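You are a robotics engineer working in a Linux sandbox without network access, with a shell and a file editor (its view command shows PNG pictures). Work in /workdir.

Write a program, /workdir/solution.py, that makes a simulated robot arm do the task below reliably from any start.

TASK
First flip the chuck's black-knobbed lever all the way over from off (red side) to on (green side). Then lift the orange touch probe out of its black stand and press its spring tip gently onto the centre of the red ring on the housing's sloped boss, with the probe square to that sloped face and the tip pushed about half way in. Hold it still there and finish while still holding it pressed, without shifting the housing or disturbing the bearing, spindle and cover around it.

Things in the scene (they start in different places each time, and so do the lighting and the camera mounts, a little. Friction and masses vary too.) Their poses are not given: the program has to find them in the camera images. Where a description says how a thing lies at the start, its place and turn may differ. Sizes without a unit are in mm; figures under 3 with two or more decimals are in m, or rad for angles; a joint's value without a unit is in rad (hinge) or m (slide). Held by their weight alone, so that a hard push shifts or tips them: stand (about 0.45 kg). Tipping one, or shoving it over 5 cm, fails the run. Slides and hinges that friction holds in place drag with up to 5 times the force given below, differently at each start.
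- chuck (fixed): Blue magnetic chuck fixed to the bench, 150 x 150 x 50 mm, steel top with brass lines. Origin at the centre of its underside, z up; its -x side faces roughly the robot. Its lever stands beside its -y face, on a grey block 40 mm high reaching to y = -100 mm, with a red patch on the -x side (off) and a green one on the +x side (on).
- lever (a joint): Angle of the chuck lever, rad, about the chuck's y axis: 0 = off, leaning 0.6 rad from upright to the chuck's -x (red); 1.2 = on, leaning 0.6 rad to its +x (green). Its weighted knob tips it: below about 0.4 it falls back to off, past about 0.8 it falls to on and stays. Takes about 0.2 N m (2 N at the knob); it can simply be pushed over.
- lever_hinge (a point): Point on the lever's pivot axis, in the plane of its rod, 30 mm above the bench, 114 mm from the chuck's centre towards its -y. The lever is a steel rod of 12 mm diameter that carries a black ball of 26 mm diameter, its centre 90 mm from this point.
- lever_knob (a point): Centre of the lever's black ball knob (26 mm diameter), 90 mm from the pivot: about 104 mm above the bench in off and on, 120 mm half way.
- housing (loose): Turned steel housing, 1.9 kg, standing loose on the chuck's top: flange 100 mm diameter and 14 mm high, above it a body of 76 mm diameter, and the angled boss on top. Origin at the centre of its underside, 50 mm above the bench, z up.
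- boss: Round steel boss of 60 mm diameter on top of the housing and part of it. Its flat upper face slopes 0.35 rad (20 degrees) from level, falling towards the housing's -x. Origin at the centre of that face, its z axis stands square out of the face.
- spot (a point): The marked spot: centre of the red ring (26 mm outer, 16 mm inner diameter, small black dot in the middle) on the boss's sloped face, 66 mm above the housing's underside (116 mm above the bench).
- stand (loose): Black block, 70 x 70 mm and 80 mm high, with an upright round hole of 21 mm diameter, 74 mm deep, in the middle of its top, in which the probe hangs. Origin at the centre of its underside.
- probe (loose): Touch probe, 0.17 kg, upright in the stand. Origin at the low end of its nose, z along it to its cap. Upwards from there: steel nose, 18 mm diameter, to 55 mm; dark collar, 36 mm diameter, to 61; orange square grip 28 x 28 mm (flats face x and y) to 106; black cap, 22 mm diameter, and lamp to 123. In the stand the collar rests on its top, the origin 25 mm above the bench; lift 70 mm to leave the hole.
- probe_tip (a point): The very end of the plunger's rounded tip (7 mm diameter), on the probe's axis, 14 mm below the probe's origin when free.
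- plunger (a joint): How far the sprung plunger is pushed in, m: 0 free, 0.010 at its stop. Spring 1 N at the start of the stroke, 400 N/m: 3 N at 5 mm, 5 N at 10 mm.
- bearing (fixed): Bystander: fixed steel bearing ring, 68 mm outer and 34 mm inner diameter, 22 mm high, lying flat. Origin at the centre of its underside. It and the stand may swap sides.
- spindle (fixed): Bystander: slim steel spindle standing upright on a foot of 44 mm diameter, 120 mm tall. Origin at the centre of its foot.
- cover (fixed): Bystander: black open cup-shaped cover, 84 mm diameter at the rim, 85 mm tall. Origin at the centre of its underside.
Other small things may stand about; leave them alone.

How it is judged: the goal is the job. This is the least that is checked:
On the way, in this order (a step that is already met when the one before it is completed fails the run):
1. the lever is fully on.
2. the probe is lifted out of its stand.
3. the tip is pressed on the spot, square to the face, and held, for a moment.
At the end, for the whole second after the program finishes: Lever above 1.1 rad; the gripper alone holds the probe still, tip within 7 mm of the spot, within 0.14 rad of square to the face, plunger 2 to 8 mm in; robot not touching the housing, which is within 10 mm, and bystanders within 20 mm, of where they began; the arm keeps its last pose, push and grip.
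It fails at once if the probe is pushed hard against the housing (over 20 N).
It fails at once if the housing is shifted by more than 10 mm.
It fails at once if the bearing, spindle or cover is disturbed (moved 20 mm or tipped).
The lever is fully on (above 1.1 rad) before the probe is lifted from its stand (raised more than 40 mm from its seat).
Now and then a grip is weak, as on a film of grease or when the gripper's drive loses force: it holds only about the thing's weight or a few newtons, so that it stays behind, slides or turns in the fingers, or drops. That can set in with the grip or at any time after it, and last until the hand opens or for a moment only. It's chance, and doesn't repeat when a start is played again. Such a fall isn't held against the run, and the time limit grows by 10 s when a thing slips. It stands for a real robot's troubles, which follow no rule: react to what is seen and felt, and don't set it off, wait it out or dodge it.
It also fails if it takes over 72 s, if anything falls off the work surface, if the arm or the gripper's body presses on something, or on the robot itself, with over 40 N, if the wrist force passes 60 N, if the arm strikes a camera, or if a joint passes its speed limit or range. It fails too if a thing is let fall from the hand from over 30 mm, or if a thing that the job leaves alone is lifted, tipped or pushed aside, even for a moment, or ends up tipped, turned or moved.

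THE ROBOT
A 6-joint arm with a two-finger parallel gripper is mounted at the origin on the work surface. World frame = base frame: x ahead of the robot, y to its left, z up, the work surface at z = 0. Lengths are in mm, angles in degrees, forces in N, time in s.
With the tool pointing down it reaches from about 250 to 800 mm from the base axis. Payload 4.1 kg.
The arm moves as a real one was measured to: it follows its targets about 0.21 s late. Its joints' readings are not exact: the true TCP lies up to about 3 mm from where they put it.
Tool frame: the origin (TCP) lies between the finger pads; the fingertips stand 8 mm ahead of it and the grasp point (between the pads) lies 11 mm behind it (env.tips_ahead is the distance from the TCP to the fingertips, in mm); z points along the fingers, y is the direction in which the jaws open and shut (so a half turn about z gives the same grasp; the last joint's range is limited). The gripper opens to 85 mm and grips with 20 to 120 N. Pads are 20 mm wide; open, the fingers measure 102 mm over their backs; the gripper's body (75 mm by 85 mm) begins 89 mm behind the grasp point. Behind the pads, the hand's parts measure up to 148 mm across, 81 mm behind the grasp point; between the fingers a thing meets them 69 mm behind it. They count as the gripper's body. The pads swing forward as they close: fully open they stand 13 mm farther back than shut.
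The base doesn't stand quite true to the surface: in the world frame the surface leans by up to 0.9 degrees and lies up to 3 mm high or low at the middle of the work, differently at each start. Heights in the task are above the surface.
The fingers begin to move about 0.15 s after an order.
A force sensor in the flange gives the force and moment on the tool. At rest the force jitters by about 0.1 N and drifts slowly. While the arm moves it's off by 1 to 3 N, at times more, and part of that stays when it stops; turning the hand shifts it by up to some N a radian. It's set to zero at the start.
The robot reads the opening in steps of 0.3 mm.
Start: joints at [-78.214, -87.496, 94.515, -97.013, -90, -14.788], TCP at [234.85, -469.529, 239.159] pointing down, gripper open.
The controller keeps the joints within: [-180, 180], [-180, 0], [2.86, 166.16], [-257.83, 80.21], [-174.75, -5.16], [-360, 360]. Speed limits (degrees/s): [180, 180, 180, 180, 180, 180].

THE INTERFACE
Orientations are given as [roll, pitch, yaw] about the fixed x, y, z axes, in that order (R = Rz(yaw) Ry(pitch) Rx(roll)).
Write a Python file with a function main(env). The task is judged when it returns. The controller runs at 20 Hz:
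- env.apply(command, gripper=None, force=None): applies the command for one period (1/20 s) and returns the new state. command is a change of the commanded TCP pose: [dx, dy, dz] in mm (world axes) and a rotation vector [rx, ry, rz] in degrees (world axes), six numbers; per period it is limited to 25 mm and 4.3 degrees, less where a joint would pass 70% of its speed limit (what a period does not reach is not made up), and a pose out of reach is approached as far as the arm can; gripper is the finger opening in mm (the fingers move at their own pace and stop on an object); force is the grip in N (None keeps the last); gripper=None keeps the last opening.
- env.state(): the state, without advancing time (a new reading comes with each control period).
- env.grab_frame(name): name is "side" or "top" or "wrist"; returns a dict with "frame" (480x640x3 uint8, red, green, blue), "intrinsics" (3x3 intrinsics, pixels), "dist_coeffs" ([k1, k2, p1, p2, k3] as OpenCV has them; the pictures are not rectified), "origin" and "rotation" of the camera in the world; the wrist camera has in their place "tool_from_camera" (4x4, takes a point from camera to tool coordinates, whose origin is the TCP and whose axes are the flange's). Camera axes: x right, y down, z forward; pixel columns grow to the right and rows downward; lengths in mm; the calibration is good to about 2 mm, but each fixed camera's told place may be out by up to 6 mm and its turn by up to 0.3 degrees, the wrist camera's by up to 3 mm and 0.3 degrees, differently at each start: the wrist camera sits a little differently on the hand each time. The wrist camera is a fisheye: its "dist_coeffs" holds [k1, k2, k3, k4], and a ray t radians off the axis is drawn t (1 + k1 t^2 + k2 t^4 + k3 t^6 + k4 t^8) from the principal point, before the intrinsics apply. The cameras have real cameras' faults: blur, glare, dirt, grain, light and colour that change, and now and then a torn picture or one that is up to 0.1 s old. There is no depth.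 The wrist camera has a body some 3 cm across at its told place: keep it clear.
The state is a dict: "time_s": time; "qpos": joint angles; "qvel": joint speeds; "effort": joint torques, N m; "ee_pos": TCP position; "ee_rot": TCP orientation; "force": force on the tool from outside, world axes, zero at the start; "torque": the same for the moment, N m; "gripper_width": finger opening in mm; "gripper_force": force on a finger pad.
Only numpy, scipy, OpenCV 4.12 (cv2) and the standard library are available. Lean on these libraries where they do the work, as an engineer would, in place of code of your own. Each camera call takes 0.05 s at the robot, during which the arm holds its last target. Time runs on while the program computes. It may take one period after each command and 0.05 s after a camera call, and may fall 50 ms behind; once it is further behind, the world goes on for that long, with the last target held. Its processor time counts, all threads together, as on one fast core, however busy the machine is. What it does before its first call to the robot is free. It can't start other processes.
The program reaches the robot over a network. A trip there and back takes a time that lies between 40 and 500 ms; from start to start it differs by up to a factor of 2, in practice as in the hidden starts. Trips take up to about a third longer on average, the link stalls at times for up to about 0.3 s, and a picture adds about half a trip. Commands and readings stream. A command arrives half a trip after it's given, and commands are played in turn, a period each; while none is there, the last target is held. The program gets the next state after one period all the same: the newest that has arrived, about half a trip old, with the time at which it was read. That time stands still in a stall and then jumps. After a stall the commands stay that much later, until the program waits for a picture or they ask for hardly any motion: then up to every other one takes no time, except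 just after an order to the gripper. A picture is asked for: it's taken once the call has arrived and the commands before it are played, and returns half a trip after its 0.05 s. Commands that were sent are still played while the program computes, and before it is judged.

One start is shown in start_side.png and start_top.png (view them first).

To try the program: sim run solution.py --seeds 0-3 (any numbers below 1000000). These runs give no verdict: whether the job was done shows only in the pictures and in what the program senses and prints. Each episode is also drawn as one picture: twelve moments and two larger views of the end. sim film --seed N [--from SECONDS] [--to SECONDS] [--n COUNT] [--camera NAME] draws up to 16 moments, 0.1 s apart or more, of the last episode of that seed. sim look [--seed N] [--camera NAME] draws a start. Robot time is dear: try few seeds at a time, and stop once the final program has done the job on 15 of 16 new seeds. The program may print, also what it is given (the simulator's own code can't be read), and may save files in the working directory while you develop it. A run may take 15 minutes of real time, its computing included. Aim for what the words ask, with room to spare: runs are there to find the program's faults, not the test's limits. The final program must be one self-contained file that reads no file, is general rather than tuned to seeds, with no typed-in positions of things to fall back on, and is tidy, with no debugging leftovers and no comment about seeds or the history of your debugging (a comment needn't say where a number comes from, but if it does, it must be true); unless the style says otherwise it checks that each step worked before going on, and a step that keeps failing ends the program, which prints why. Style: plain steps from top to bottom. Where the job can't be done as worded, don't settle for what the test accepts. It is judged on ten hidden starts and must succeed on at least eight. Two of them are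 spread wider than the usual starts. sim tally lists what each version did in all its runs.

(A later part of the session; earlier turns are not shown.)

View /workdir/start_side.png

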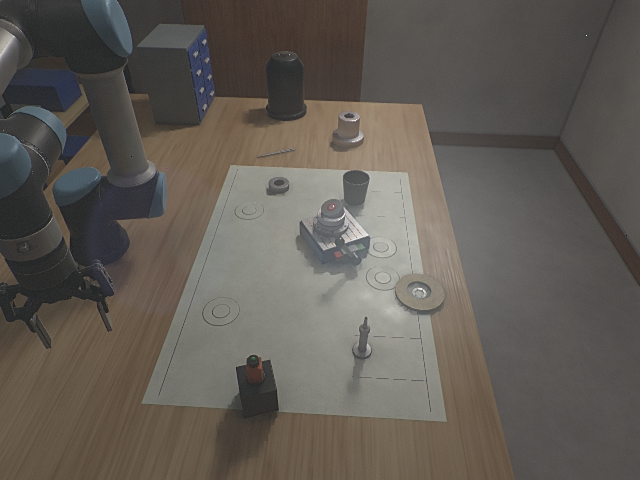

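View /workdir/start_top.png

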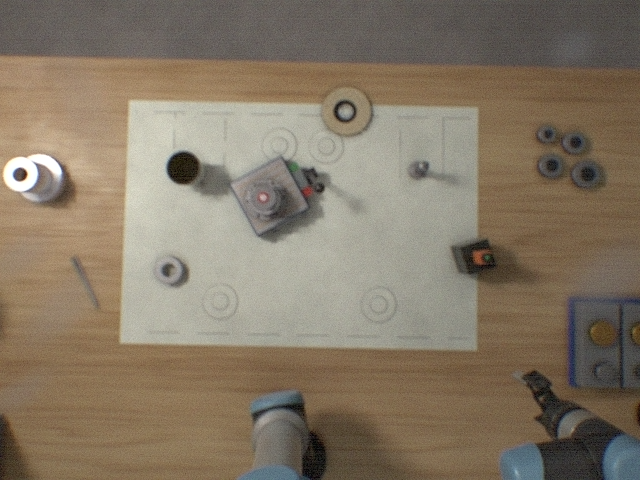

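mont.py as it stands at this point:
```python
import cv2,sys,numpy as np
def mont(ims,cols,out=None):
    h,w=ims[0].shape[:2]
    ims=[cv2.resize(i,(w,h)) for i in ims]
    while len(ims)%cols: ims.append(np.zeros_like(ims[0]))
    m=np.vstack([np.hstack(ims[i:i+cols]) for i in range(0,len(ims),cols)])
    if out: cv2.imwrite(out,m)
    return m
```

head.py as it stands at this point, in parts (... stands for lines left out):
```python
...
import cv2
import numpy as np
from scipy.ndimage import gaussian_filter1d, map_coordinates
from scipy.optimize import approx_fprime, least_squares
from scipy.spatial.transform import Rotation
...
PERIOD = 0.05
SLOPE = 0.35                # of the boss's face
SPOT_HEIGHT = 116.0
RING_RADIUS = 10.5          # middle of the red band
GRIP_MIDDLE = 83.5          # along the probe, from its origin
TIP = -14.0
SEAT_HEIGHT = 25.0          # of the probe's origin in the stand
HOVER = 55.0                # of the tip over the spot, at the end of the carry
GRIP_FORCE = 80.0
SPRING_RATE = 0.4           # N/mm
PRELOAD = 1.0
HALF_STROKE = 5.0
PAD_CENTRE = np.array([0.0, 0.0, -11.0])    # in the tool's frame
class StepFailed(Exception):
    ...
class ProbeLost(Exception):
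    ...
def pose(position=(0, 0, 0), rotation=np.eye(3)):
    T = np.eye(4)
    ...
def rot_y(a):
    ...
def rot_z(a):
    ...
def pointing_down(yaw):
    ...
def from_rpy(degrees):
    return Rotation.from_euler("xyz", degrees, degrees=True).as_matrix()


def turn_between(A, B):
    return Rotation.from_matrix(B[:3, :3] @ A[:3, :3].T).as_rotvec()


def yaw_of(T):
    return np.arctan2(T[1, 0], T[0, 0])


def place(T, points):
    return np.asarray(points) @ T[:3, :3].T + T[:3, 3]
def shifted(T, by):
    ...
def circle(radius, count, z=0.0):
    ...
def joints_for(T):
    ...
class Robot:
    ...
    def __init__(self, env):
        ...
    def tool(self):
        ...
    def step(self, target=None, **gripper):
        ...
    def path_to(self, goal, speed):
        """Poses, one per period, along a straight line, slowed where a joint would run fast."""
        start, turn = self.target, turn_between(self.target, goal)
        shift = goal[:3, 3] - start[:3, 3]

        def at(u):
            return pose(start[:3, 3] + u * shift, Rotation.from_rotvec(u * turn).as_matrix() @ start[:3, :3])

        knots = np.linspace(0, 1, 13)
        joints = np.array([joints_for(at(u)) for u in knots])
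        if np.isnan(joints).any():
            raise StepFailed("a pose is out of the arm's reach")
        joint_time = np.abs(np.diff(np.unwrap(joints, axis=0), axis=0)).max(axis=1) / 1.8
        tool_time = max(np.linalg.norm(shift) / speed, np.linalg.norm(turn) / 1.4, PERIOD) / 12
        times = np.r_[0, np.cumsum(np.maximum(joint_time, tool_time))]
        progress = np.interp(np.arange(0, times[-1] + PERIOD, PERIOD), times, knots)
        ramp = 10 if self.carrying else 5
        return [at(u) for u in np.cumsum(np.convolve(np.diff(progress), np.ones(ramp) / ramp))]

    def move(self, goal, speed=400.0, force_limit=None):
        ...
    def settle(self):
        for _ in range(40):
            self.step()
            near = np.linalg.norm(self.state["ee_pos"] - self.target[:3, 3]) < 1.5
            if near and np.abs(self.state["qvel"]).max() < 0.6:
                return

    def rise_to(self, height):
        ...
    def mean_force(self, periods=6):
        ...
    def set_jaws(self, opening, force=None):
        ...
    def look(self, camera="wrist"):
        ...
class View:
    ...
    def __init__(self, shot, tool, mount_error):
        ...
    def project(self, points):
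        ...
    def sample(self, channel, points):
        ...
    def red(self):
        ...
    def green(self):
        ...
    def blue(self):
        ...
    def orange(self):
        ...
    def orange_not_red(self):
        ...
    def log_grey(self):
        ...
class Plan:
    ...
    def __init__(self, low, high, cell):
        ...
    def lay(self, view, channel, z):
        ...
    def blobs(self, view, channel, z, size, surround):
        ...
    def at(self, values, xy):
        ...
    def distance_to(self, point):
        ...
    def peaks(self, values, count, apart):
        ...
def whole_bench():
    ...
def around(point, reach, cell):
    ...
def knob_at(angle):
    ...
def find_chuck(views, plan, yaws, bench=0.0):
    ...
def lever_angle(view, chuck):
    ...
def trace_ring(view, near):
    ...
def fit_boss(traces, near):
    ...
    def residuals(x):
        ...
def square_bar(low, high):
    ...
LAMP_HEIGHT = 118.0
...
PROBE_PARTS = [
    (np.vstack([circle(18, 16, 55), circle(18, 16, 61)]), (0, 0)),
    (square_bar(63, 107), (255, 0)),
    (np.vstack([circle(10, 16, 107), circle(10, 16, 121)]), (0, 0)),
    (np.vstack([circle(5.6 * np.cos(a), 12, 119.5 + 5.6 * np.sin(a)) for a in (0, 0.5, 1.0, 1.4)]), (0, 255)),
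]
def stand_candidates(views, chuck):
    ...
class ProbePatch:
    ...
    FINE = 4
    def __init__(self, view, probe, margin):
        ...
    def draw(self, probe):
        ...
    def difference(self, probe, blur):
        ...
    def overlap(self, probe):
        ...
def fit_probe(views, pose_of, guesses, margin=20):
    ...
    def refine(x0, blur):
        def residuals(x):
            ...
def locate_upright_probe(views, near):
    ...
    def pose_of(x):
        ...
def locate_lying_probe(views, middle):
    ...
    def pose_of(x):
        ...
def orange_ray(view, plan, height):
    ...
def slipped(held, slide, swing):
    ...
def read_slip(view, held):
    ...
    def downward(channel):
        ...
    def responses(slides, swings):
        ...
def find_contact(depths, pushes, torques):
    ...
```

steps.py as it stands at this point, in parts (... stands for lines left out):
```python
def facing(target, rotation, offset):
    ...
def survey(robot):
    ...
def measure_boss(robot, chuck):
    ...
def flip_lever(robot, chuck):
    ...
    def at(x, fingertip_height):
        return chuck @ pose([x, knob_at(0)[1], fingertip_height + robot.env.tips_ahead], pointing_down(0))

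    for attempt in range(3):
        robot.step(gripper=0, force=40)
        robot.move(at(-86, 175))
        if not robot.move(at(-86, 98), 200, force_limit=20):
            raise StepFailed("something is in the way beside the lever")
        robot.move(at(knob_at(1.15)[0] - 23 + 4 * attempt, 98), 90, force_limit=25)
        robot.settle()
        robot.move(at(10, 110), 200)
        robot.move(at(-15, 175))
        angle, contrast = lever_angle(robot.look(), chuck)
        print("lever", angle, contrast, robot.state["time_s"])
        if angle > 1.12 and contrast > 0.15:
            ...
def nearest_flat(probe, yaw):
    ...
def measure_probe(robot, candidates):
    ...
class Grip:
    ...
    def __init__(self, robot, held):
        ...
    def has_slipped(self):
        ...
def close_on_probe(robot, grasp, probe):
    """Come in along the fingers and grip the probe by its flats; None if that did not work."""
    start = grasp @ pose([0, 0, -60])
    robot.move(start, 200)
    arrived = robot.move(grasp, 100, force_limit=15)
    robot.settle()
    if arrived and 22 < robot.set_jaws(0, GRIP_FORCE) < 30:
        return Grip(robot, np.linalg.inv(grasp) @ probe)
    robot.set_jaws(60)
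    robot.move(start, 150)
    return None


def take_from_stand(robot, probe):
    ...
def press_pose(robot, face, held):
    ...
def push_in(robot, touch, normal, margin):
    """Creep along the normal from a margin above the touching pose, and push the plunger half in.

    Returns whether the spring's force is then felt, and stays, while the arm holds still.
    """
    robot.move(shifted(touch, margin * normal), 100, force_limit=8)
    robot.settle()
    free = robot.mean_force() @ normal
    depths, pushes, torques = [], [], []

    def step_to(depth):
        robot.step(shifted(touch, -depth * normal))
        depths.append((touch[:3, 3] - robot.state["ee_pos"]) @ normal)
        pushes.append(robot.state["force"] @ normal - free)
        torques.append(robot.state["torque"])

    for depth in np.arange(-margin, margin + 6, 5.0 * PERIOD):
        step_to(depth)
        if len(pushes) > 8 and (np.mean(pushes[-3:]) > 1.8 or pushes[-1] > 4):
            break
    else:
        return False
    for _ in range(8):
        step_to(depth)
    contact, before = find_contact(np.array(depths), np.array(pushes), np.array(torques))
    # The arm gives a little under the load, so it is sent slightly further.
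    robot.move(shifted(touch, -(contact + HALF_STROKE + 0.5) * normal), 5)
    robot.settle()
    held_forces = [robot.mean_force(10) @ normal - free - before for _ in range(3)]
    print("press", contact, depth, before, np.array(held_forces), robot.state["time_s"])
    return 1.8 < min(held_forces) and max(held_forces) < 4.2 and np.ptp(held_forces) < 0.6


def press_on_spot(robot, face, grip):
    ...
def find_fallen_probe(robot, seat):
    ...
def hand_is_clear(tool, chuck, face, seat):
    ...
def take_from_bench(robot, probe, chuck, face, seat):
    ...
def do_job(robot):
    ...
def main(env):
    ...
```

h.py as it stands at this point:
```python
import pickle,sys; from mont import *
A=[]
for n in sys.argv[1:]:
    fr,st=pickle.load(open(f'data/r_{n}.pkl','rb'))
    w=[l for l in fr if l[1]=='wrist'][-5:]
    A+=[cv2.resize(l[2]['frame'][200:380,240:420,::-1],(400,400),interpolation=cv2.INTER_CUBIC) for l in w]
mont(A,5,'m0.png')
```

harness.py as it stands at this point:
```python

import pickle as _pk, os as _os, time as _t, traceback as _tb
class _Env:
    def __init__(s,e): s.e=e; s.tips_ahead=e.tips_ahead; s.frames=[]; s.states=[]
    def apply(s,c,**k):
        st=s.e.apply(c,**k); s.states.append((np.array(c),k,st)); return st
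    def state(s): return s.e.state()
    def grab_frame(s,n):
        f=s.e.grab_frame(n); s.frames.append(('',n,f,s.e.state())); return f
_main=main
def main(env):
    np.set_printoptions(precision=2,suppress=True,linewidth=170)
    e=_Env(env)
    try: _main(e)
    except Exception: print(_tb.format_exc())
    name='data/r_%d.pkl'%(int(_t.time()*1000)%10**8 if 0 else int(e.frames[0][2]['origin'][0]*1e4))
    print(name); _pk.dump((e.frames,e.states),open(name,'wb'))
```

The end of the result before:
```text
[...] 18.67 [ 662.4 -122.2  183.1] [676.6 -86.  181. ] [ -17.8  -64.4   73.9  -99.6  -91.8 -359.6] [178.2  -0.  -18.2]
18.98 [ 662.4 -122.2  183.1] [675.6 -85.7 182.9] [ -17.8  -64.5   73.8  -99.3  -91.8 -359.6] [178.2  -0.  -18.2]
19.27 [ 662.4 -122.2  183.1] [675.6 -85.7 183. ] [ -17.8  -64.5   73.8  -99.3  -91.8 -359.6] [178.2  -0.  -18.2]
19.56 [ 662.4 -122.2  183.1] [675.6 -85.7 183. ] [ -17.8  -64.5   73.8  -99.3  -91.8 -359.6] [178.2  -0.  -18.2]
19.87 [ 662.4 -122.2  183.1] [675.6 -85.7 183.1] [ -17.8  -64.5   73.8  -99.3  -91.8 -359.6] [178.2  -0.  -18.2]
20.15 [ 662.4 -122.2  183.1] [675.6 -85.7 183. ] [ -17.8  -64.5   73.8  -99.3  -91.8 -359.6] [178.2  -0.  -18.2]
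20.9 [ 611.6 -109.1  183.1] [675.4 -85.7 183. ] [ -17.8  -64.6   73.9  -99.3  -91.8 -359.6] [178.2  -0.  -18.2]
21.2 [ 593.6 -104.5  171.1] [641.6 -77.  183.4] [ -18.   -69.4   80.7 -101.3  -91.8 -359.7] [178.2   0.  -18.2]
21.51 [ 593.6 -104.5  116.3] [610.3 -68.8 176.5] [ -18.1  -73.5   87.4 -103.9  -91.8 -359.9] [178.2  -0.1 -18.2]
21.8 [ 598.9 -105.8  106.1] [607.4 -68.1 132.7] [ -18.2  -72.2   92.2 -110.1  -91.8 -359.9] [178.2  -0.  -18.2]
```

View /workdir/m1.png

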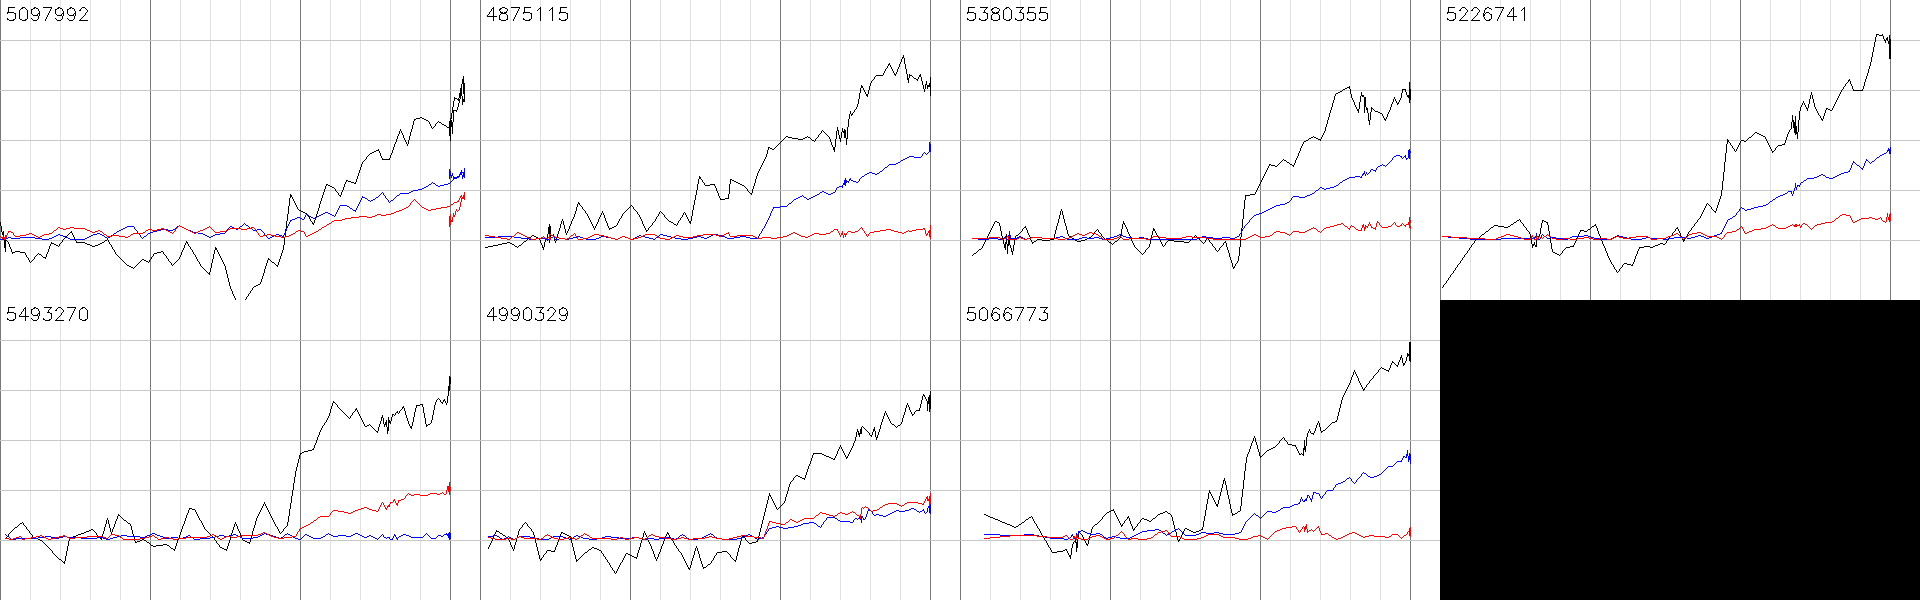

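```bash
cd /workdir; python3 - <<'E'
s=open('head.py').read()
s=s.replace('''        start, turn = self.target, turn_between(self.target, goal)
        shift = goal[:3, 3] - start[:3, 3]

        def at(u):
            return pose(start[:3, 3] + u * shift, Rotation.from_rotvec(u * turn).as_matrix() @ start[:3, :3])
''','''        start = self.target
        if np.isnan(joints_for(goal)).any():
            raise StepFailed("a pose is out of the arm's reach")
        # The last joint spins the short way round, unless that would wind it up.
        wound = np.radians(self.state["qpos"][5])
        wound += wrapped(joints_for(start)[5] - wound)
        spin = wrapped(joints_for(goal)[5] - wound)
        if abs(spin) > 0.5 and abs(wound + spin) > 4.0:
            spin -= 2 * np.pi * np.sign(wound + spin)
        shift, turn = goal[:3, 3] - start[:3, 3], turn_between(start, goal @ pose(rotation=rot_z(-spin)))

        def at(u):
            return pose(start[:3, 3] + u * shift,
                        Rotation.from_rotvec(u * turn).as_matrix() @ start[:3, :3] @ rot_z(u * spin))
''')
s=s.replace('''        if np.isnan(joints).any():
            raise StepFailed("a pose is out of the arm's reach")
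        joint_time = np.abs(np.diff(np.unwrap(joints, axis=0), axis=0)).max(axis=1) / 1.8
        tool_time = max(np.linalg.norm(shift) / speed, np.linalg.norm(turn) / 1.4, PERIOD) / 12
''','''        if np.isnan(joints).any():
            raise StepFailed("a path leaves the arm's reach")
        joint_time = np.abs(wrapped(np.diff(joints, axis=0))).max(axis=1) / 1.8
        tool_turn = max(np.linalg.norm(turn_between(at(u), at(u + 0.01))) * 100 for u in (0, 0.5, 0.99))
        tool_time = max(np.linalg.norm(shift) / speed, tool_turn / 1.4, PERIOD) / 12
''')
s=s.replace('''def yaw_of(''','''def wrapped(angle):
    return (angle + np.pi) % (2 * np.pi) - np.pi


def yaw_of(''')
s=s.replace('''        for _ in range(40):
            self.step()
            near = np.linalg.norm(self.state["ee_pos"] - self.target[:3, 3]) < 1.5
            if near and np.abs(self.state["qvel"]).max() < 0.6:
                return
''','''        for _ in range(60):
            self.step()
            error = np.linalg.norm(self.state["ee_pos"] - self.target[:3, 3])
            if error < 1.5 and np.abs(self.state["qvel"]).max() < 0.6:
                return
        if error > 6:
            raise StepFailed("the arm does not arrive where it is sent")
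''')
open('head.py','w').write(s)
s=open('steps.py').read()
s=s.replace("angle > 1.12","angle > 1.08").replace("- free - before for","- free - before / 2 for").replace("> 1.8 or pushes","> 1.9 or pushes")
s=s.replace("22 < robot.set_jaws(0, GRIP_FORCE) < 30:","22 < robot.set_jaws(0, GRIP_FORCE) < 30 and robot.state[\"gripper_force\"] > GRIP_FORCE / 2:")
open('steps.py','w').write(s)
E
cat > inject.py <<'E'

_apply0=_Env.apply
def _apply(s,c,**k):
    st=s.e.state(); d=s.__dict__
    if 'p0' not in d and 20<st['gripper_width']<30 and st['gripper_force']>30 and st['ee_pos'][2]>200:
        s.p0=np.array(st['ee_pos']); s.D=[30,70,110,150,190][int(s.frames[0][2]['origin'][0]*1e4)%5]; s.n=-1
    if 'p0' in d:
        if s.n<0 and np.linalg.norm((st['ee_pos']-s.p0)[:2])>s.D: s.n=0; print('INJECT',st['time_s'],st['ee_pos'],s.D)
        if 0<=s.n<=5:
            k={'gripper':36 if s.n<5 else 0}; s.n+=1
    return _apply0(s,c,**k)
_Env.apply=_apply
E
cat > pk.py <<'E'
import pickle,sys; from head import *
np.set_printoptions(precision=1,suppress=True,linewidth=170)
for n in sys.argv[1:]:
    fr,st=pickle.load(open(f'data/r_{n}.pkl','rb')); F=np.array([s['force'] for c,k,s in st]); d=np.linalg.norm(F[6:]-F[:-6],axis=1); out=[]
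    for _ in range(2):
        i=d.argmax(); s=st[i+6][2]; out+=[round(s['time_s'],1),F[i+6]-F[i],s['ee_pos'][2].round(),round(s['gripper_width'])]; d[max(0,i-30):i+30]=0
    print(n,*out)
E
python3 pk.py 5097992 4875115 5380355 5226741 5493270 4990329 5066773
cat head.py steps.py harness.py inject.py > devi.py; sim run devi.py --seeds 6,13,14,15
```

```text
5097992 11.5 [-9.7  1.6  7.3] 106.0 0 22.5 [ 0.4  0.6 -7.5] 107.0 25
4875115 22.2 [ 0.6 -0.2 -8.9] 98.0 25 31.6 [ 1.3 -1.2 -7.9] 97.0 25
5380355 10.8 [-10.9  -5.4   7. ] 106.0 0 21.4 [ 1.4  1.  -7.8] 104.0 25
5226741 20.7 [-5.7 -2.2 21.1] 99.0 26 10.6 [-9.   1.4  6.4] 104.0 0
5493270 20.4 [-2.2  1.8 13.7] 98.0 26 10.8 [-9.8 -0.5  7.6] 108.0 0
4990329 11.3 [-10.1   7.5   7.6] 103.0 0 21.6 [ 0.3 -1.3 -8.9] 97.0 25
5066773 18.8 [-4.1  4.7 16.6] 102.0 25 10.3 [-9.4  1.8  8.2] 105.0 0
seed 6: ran (56.91 s, 0.78 s of it while the program computed)
  peaks (forces smoothed over 0.04 s; joint_speed as a share of its limit): {'wrist_N': 7.13, 'joint_speed': 0.52}
  printed:
    boss [717.82 -10.9  116.04] -30.11733908876438 [-0.16 -1.15  0.16] 0.06414410303851567 [np.float32(0.18936539), np.float32(0.42581266), np.float32(0.40413678)]
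    chuck [705.42 -15.62   0.04] -14.500000000000002 0.42364734
    lever 1.1599999999999993 0.5559379 18.1583
    probe1 [448.52 472.86  41.12] 22.644367753838566 0.6507508
    probe2 [450.6  472.75  31.93] 28.046190031511767 0.6223679
    slip [2.6  0.04] 25.128 78.68659341707826 27.35
    INJECT 29.1417 [466.25 441.44 254.21] 30
    The probe is lost: the fingers have shut on nothing. 29.9333
    search 0.04913815 [581.6  168.86  20.  ]
    lying [578.43 174.19  17.67] [131.18   8.52  -0.79] 0.8791068
    slip [ 0.   -0.06] 24.081000000000003 80.14795828610659 45.95
    slip [ 1.6  -0.16] 24.081000000000003 80.14792207628489 46.3083
    The probe has slid 2 mm and swung -0.16 rad in the fingers.
    press 3.23255796473647 8.5 -0.19634718394720205 [3.3  3.37 3.34] 55.0917
    slip [ 1.4  -0.19] 24.081000000000003 80.25308836251497 55.4667
    Done: the lever is on and the probe is held pressed on the spot.
    data/r_5500935.pkl
seed 13: ran (54.36 s, 0.86 s of it while the program computed)
  peaks (forces smoothed over 0.04 s; joint_speed as a share of its limit): {'wrist_N': 10.21, 'joint_speed': 0.5}
  printed:
    boss [514.54 179.61 117.04] -18.14166397774662 [-0.65 -1.97  0.14] 0.12853811695333872 [np.float32(0.38994426), np.float32(0.440188), np.float32(0.44276202)]
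    chuck [525.68 167.44   1.04] 11.0 0.42292243
    lever 1.2299999999999993 1.011773 14.3833
    probe1 [ 443.65 -242.13   29.61] 8.71376533793014 0.7998812
    probe2 [ 444.26 -242.57   27.19] 7.745621536250907 0.7929878
    slip [1.8  0.02] 24.779000000000003 80.75752906850539 23.0417
    INJECT 25.275 [ 451.61 -130.42  250.33] 110
    The probe is lost: the fingers have shut on nothing. 26.2333
    search 0.053540982 [600.14 -12.94  20.  ]
    lying [595.84  -9.77  18.21] [158.12   2.36   2.07] 0.86723924
    slip [-1.2   0.21] 23.034000000000002 80.39828965323977 43.2667
    slip [-1.2   0.21] 23.034000000000002 80.39741127169691 43.6
    The probe has slid -1 mm and swung 0.21 rad in the fingers.
    press 4.0364467184943225 8.25 0.037531837143490586 [3.2  3.24 3.26] 52.5417
    slip [-1.2   0.24] 23.034000000000002 80.37844085949473 52.9167
    Done: the lever is on and the probe is held pressed on the spot.
    data/r_5448797.pkl
seed 14: stopped at 30.62 s: the arm or the gripper's body pressed on something with over 40 N (30.62 s, 0.71 s of it while the program computed)
  peaks (forces smoothed over 0.04 s; joint_speed as a share of its limit): {'wrist_N': 9.32, 'joint_speed': 0.39}
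  printed:
    boss [557.18 -60.29 114.43] -82.99346789422619 [ 0.65 -0.55 -0.07] 0.06743251960695253 [np.float32(0.36790633), np.float32(0.44972485), np.float32(0.50760007)]
    chuck [553.45 -59.66  -1.57] 18.5 0.40861127
    lever 1.2199999999999993 0.9364693 13.15
    probe1 [ 458.82 -262.11   27.93] -26.5767453477589 0.76884484
    probe2 [ 459.13 -262.6    26.33] 62.764153385020826 0.75760007
    slip [1.2  0.02] 25.128 78.71191145852208 20.8667
    INJECT 22.5917 [ 470.3  -232.85  248.66] 30
    The probe is lost: the fingers have shut on nothing. 23.3167
    search 0.06321714 [ 355.28 -105.01   20.  ]
    lying [ 361.93 -110.37   15.85] [332.08   8.58  -7.08] 0.88697594
seed 15: stopped at 38.13 s: the arm or the gripper's body pressed on something with over 40 N (38.13 s, 0.68 s of it while the program computed)
  peaks (forces smoothed over 0.04 s; joint_speed as a share of its limit): {'wrist_N': 9.98, 'joint_speed': 0.49}
  printed:
    boss [510.52  20.23 112.32] 164.91581168435172 [-0.07  2.51 -0.23] 0.07651813299555311 [np.float32(0.39288396), np.float32(0.4154973), np.float32(0.33376783)]
    chuck [511.3   17.24  -3.68] -19.5 0.323525
    lever 1.1599999999999993 0.79972553 18.0917
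    probe1 [ 414.96 -356.67   35.74] 12.315914328026407 0.6684172
    probe2 [ 417.83 -358.47   20.37] 13.845665096955067 0.632497
    slip [ 0. -0.] 24.779000000000003 78.81010701879859 26.4
    INJECT 28.3917 [ 444.35 -291.06  243.55] 70
    The probe is lost: the fingers have shut on nothing. 29.25
    search 0.074903905 [ 340.63 -224.74   20.  ]
    lying [ 339.88 -229.24   12.72] [-46.06  -2.25   0.74] 0.5347479
seed 6 drawn, picture: /workdir/pics/film_20_6.png
seed 13 drawn, picture: /workdir/pics/film_20_13.png
seed 14 drawn, picture: /workdir/pics/film_20_14.png
seed 15 drawn, picture: /workdir/pics/film_20_15.png
4 run
```

```bash
cd /workdir; ls -t data | head -5; sim film --seed 14 --from 26 --to 30.6 --n 12
```

View /workdir/pics/film_20_14.png

View /workdir/pics/film_20_15.png

View /workdir/pics/film_20_13.png

```text
r_5500935.pkl
r_5448797.pkl
r_5066773.pkl
r_5493270.pkl
r_5226741.pkl
picture: /workdir/pics/part_0_14.png
```

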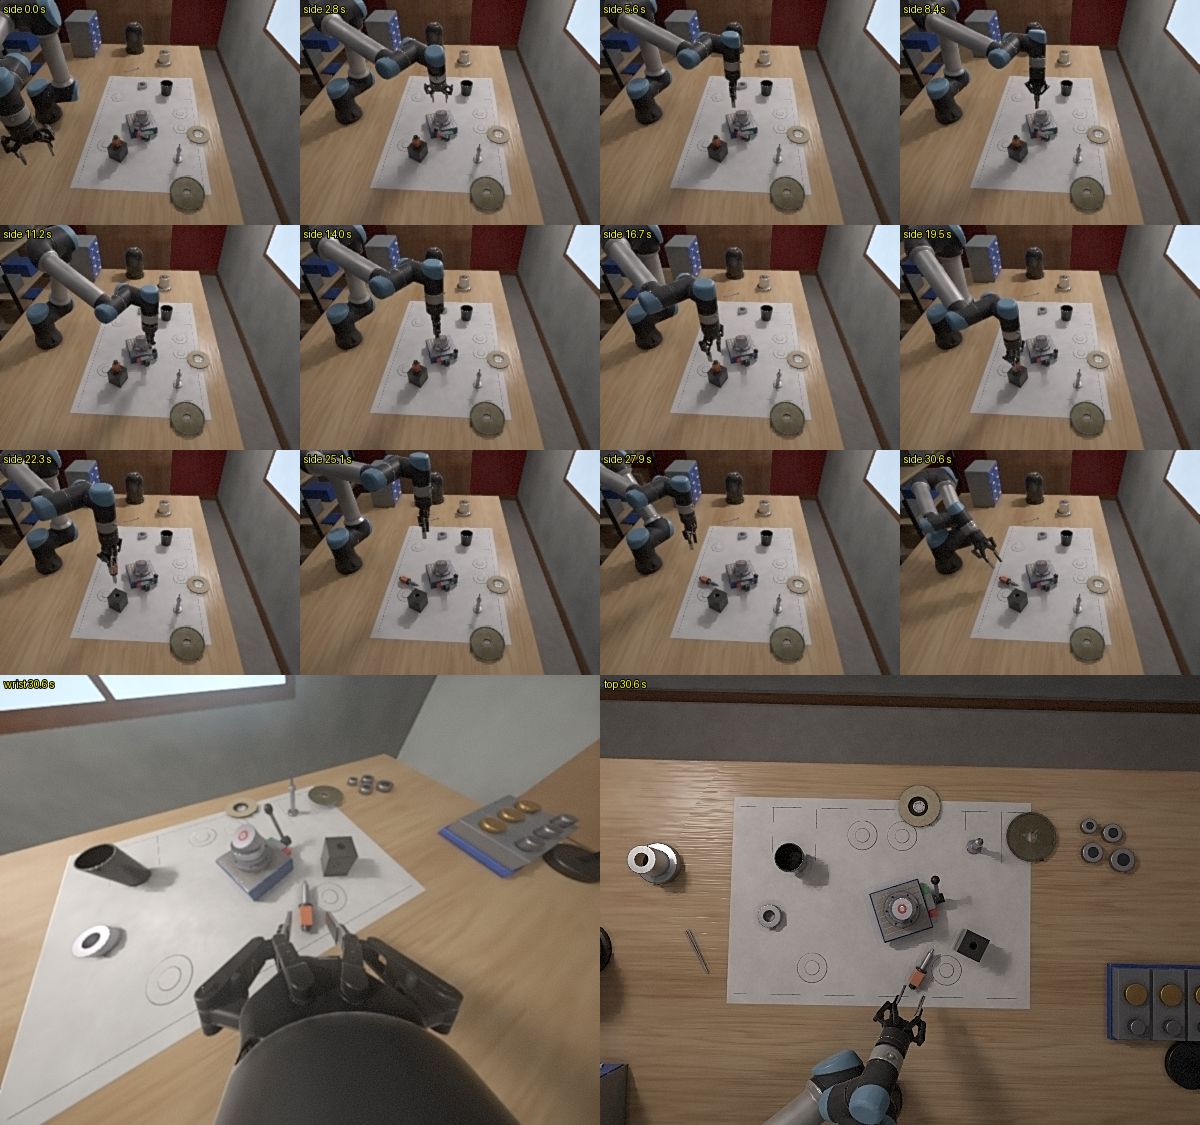

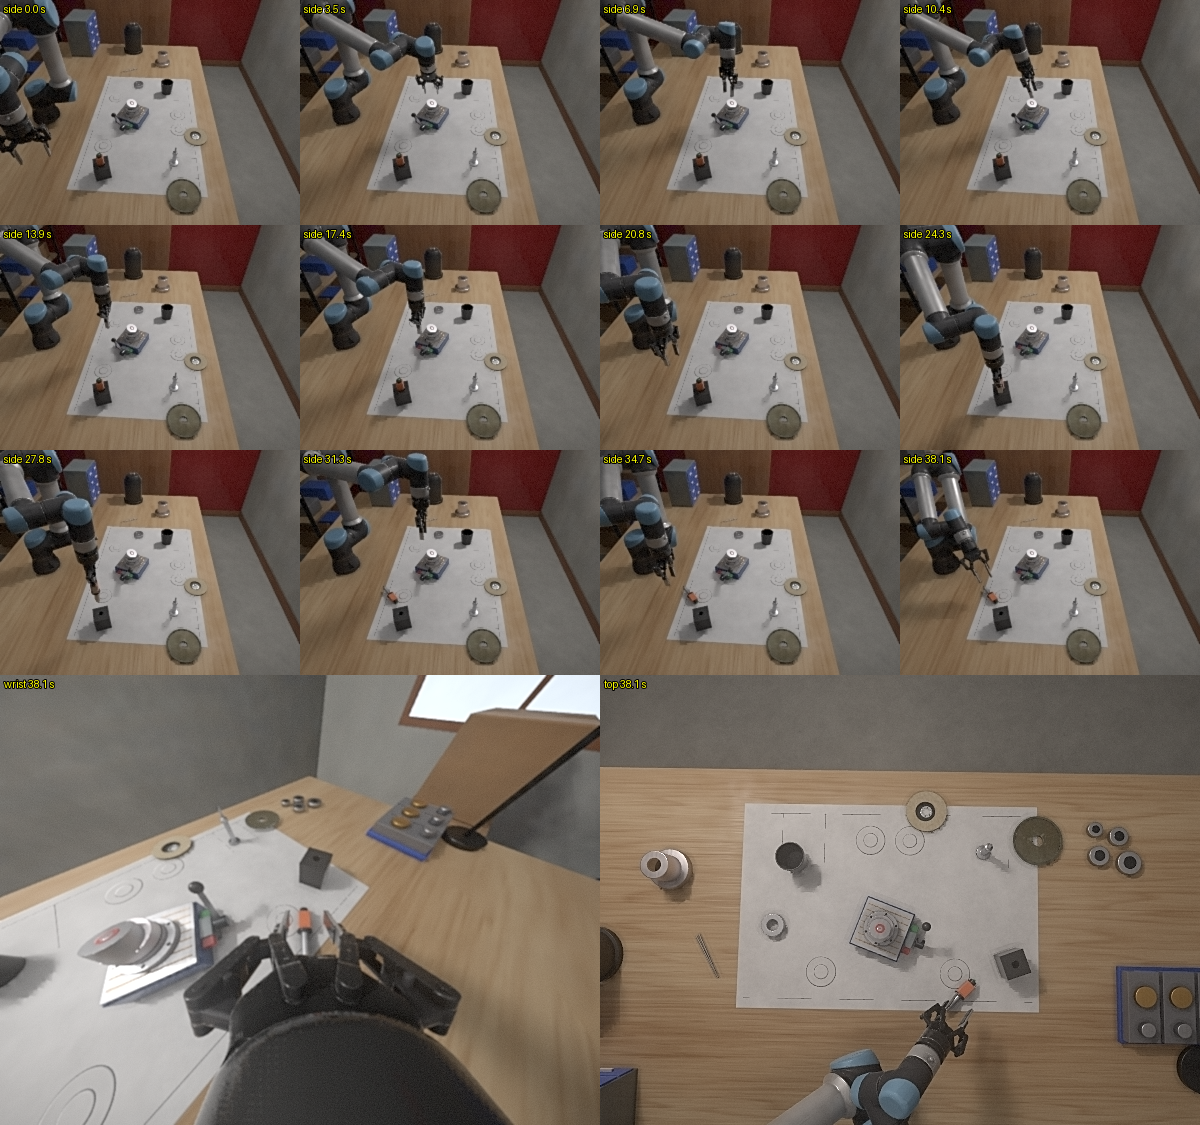

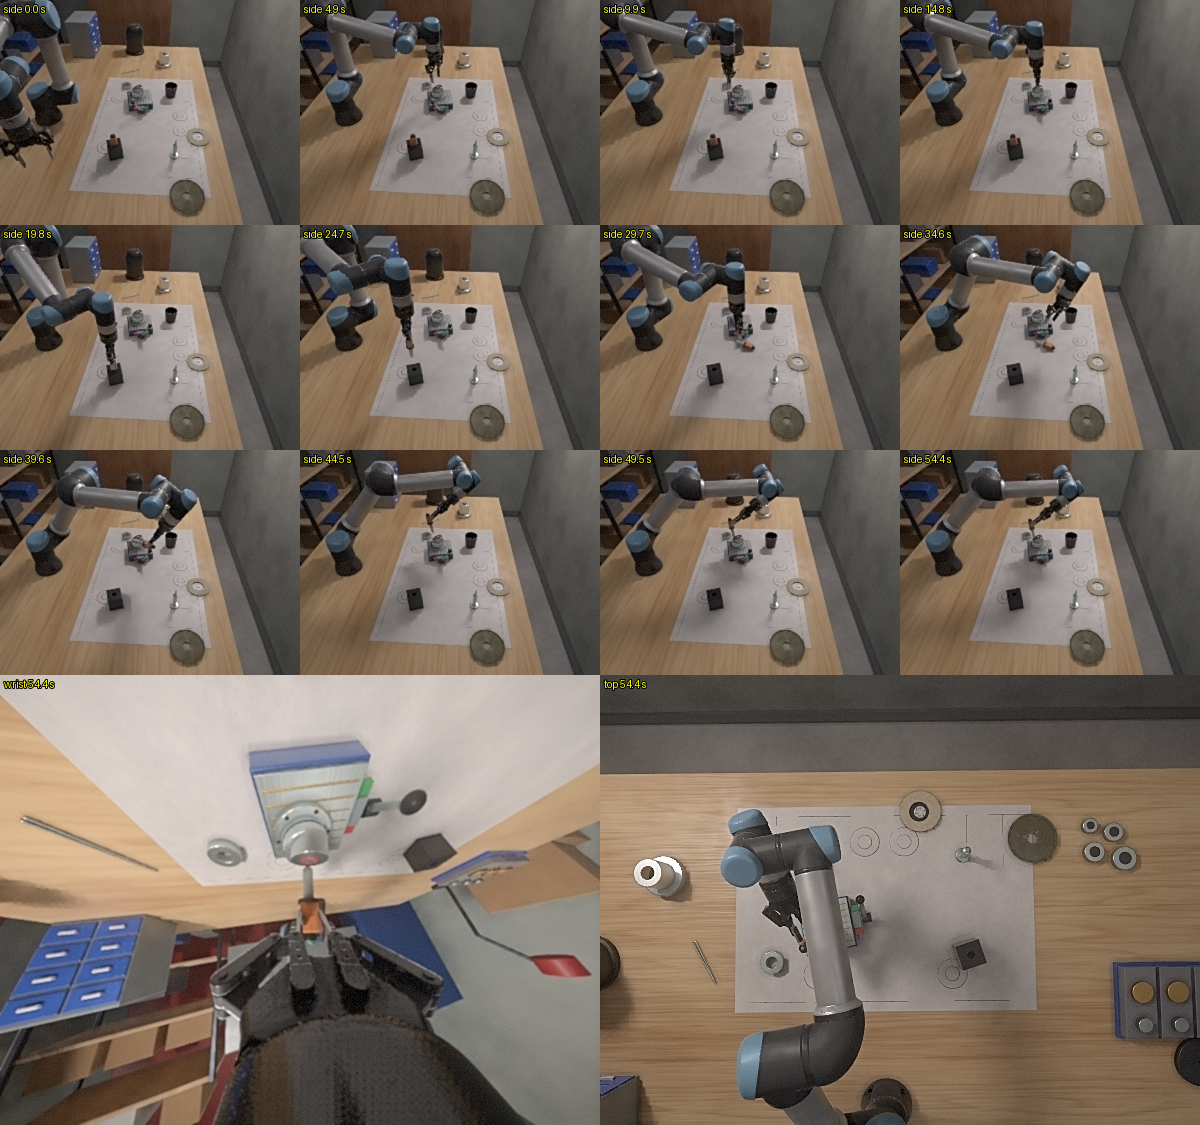

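```bash
cd /workdir; python3 - <<'E'
s=open('harness.py').read()
s=s.replace("    name='data/r_%d.pkl'%(int(_t.time()*1000)%10**8 if 0 else int(e.frames[0][2]['origin'][0]*1e4))\n    print(name); _pk","    finally:\n        name='data/r_%d.pkl'%int(e.frames[0][2]['origin'][0]*1e4)\n        print(name); _pk")
open('harness.py','w').write(s)
E
cat > h.py <<'E'
import pickle,sys; from mont import *
A=[]
for n in sys.argv[1:]:
    fr,st=pickle.load(open(f'data/r_{n}.pkl','rb'))
    w=[l for l in fr if l[1]=='wrist'][-6:]
    A+=[cv2.resize(l[2]['frame'][100:360,190:450,::-1] if i>1 else l[2]['frame'][20:360,150:490,::-1],(400,400),interpolation=cv2.INTER_CUBIC) for i,l in enumerate(w) if i!=4]
mont(A,5,'m0.png')
E
python3 h.py 5500935 5448797
python3 - <<'E'
import pickle,numpy as np
np.set_printoptions(precision=1,suppress=True,linewidth=170)
fr,st=pickle.load(open('data/r_5066773.pkl','rb'))
for c,k,s in st:
    if 9.3<s['time_s']<12: print(round(s['time_s'],2),s['ee_pos'],s['force'])
E
```

View /workdir/m0.png

```text
9.32 [ 436.  -113.9  181.8] [ 0.2 -1.3  0.7]
9.36 [ 435.  -114.9  181.4] [-0.4 -0.9 -0. ]
9.42 [ 434.2 -115.9  179.7] [-0.6 -0.8  0.9]
9.47 [ 433.7 -116.6  176.3] [ 0.  -0.3  1.4]
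9.52 [ 433.5 -116.9  172.5] [ 1.1 -0.8  1.4]
9.57 [ 433.3 -117.1  166.6] [ 0.4 -0.3  1.2]
9.61 [ 433.3 -117.3  160.6] [ 0.9 -0.3  1.4]
9.66 [ 433.2 -117.4  152.6] [ 0.9 -0.1  1.1]
9.72 [ 433.2 -117.5  141.1] [ 1.1 -1.8  0.2]
9.77 [ 433.1 -117.5  134.1] [ 0.2 -1.2 -0.6]
9.82 [ 433.  -117.4  126.5] [ 0.3 -0.7 -0.3]
9.88 [ 432.9 -117.4  119.1] [-0.2 -1.6  0.1]
9.93 [ 432.8 -117.3  114.4] [-0.2 -0.5 -0.1]
9.96 [ 433.  -117.3  112. ] [0.1 0.  0.1]
10.03 [ 433.9 -117.4  108.9] [-0.1 -0.9  0.4]
10.07 [ 434.9 -117.5  107.6] [-0.6 -1.4 -0.1]
10.12 [ 437.2 -117.7  106.5] [ 0.3 -0.6 -0.4]
10.18 [ 440.  -118.   105.9] [-0.8 -0.4 -0.1]
10.22 [ 442.7 -118.3  105.6] [-0.3 -0.3 -0.7]
10.27 [ 446.3 -118.7  105.4] [-0.5 -0.5 -0.4]
10.32 [ 449.7 -119.1  105.2] [-9.5  0.9  8.7]
10.37 [ 453.9 -119.6  105.1] [-8.9  0.7  7. ]
10.43 [ 459.  -120.1  105.1] [-7.4  0.6  5.4]
10.47 [ 462.6 -120.5  105.1] [-5.2  0.5  4.6]
10.52 [ 467.1 -121.   105.1] [-5.7  0.3  4.1]
10.57 [ 472.3 -121.5  105. ] [-3.7  0.1  2.5]
10.62 [ 476.  -121.9  105. ] [-4.6 -0.1  2.5]
10.68 [ 481.2 -122.5  105. ] [-3.9 -0.4  3.4]
10.71 [ 484.2 -122.8  105. ] [-4.2 -1.5  3.2]
10.77 [ 489.5 -123.3  105. ] [-3.1 -1.2  2.4]
10.82 [ 493.9 -123.8  105. ] [-2.  -1.5  2.4]
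10.88 [ 499.2 -124.4  105. ] [-2.8 -0.6  1.6]
10.93 [ 503.7 -124.8  105. ] [-2.6 -0.6  1.5]
10.97 [ 508.2 -125.3  105. ] [-1.7 -0.2  2.8]
11.03 [ 512.6 -125.8  105. ] [-1.2 -0.9  0.4]
11.07 [ 516.3 -126.2  104.9] [-1.5 -0.8 -0.6]
11.12 [ 521.4 -126.7  104.8] [-2.  -1.7 -0.5]
11.15 [ 523.6 -126.9  104.8] [-2.2 -1.5 -2.4]
11.22 [ 529.6 -127.5  104.8] [-1.4 -1.3 -0.9]
11.27 [ 532.5 -127.8  104.7] [-1.8  0.1 -0.8]
11.32 [ 535.7 -128.1  104.7] [-1.4 -0.6 -0.3]
11.38 [ 537.8 -128.3  104.8] [-1.4 -0.3 -0.5]
11.42 [ 539.  -128.4  104.8] [-0.8 -0.6 -0.4]
11.47 [ 540.1 -128.5  104.7] [-1.2 -1.1  0.2]
11.52 [ 540.7 -128.6  104.7] [-0.6 -0.9  0.7]
11.57 [ 541.2 -128.6  104.7] [-0.6 -0.4  0.4]
11.62 [ 541.5 -128.7  104.7] [-0.8 -0.2 -0. ]
11.67 [ 541.6 -128.7  104.7] [-0.7  0.1  0. ]
11.72 [ 541.8 -128.7  104.7] [-0.9  0.1  0.2]
11.77 [ 541.8 -128.7  104.7] [-1.   0.   0.3]
11.82 [ 541.8 -128.7  104.9] [-0.5 -0.3  0.1]
11.87 [ 541.4 -128.7  105.2] [ 0.3 -0.2 -0.3]
11.93 [ 540.2 -128.5  106.3] [0.4 0.  0.1]
11.97 [ 538.8 -128.4  107.4] [ 1.1 -0.8 -0.5]
```

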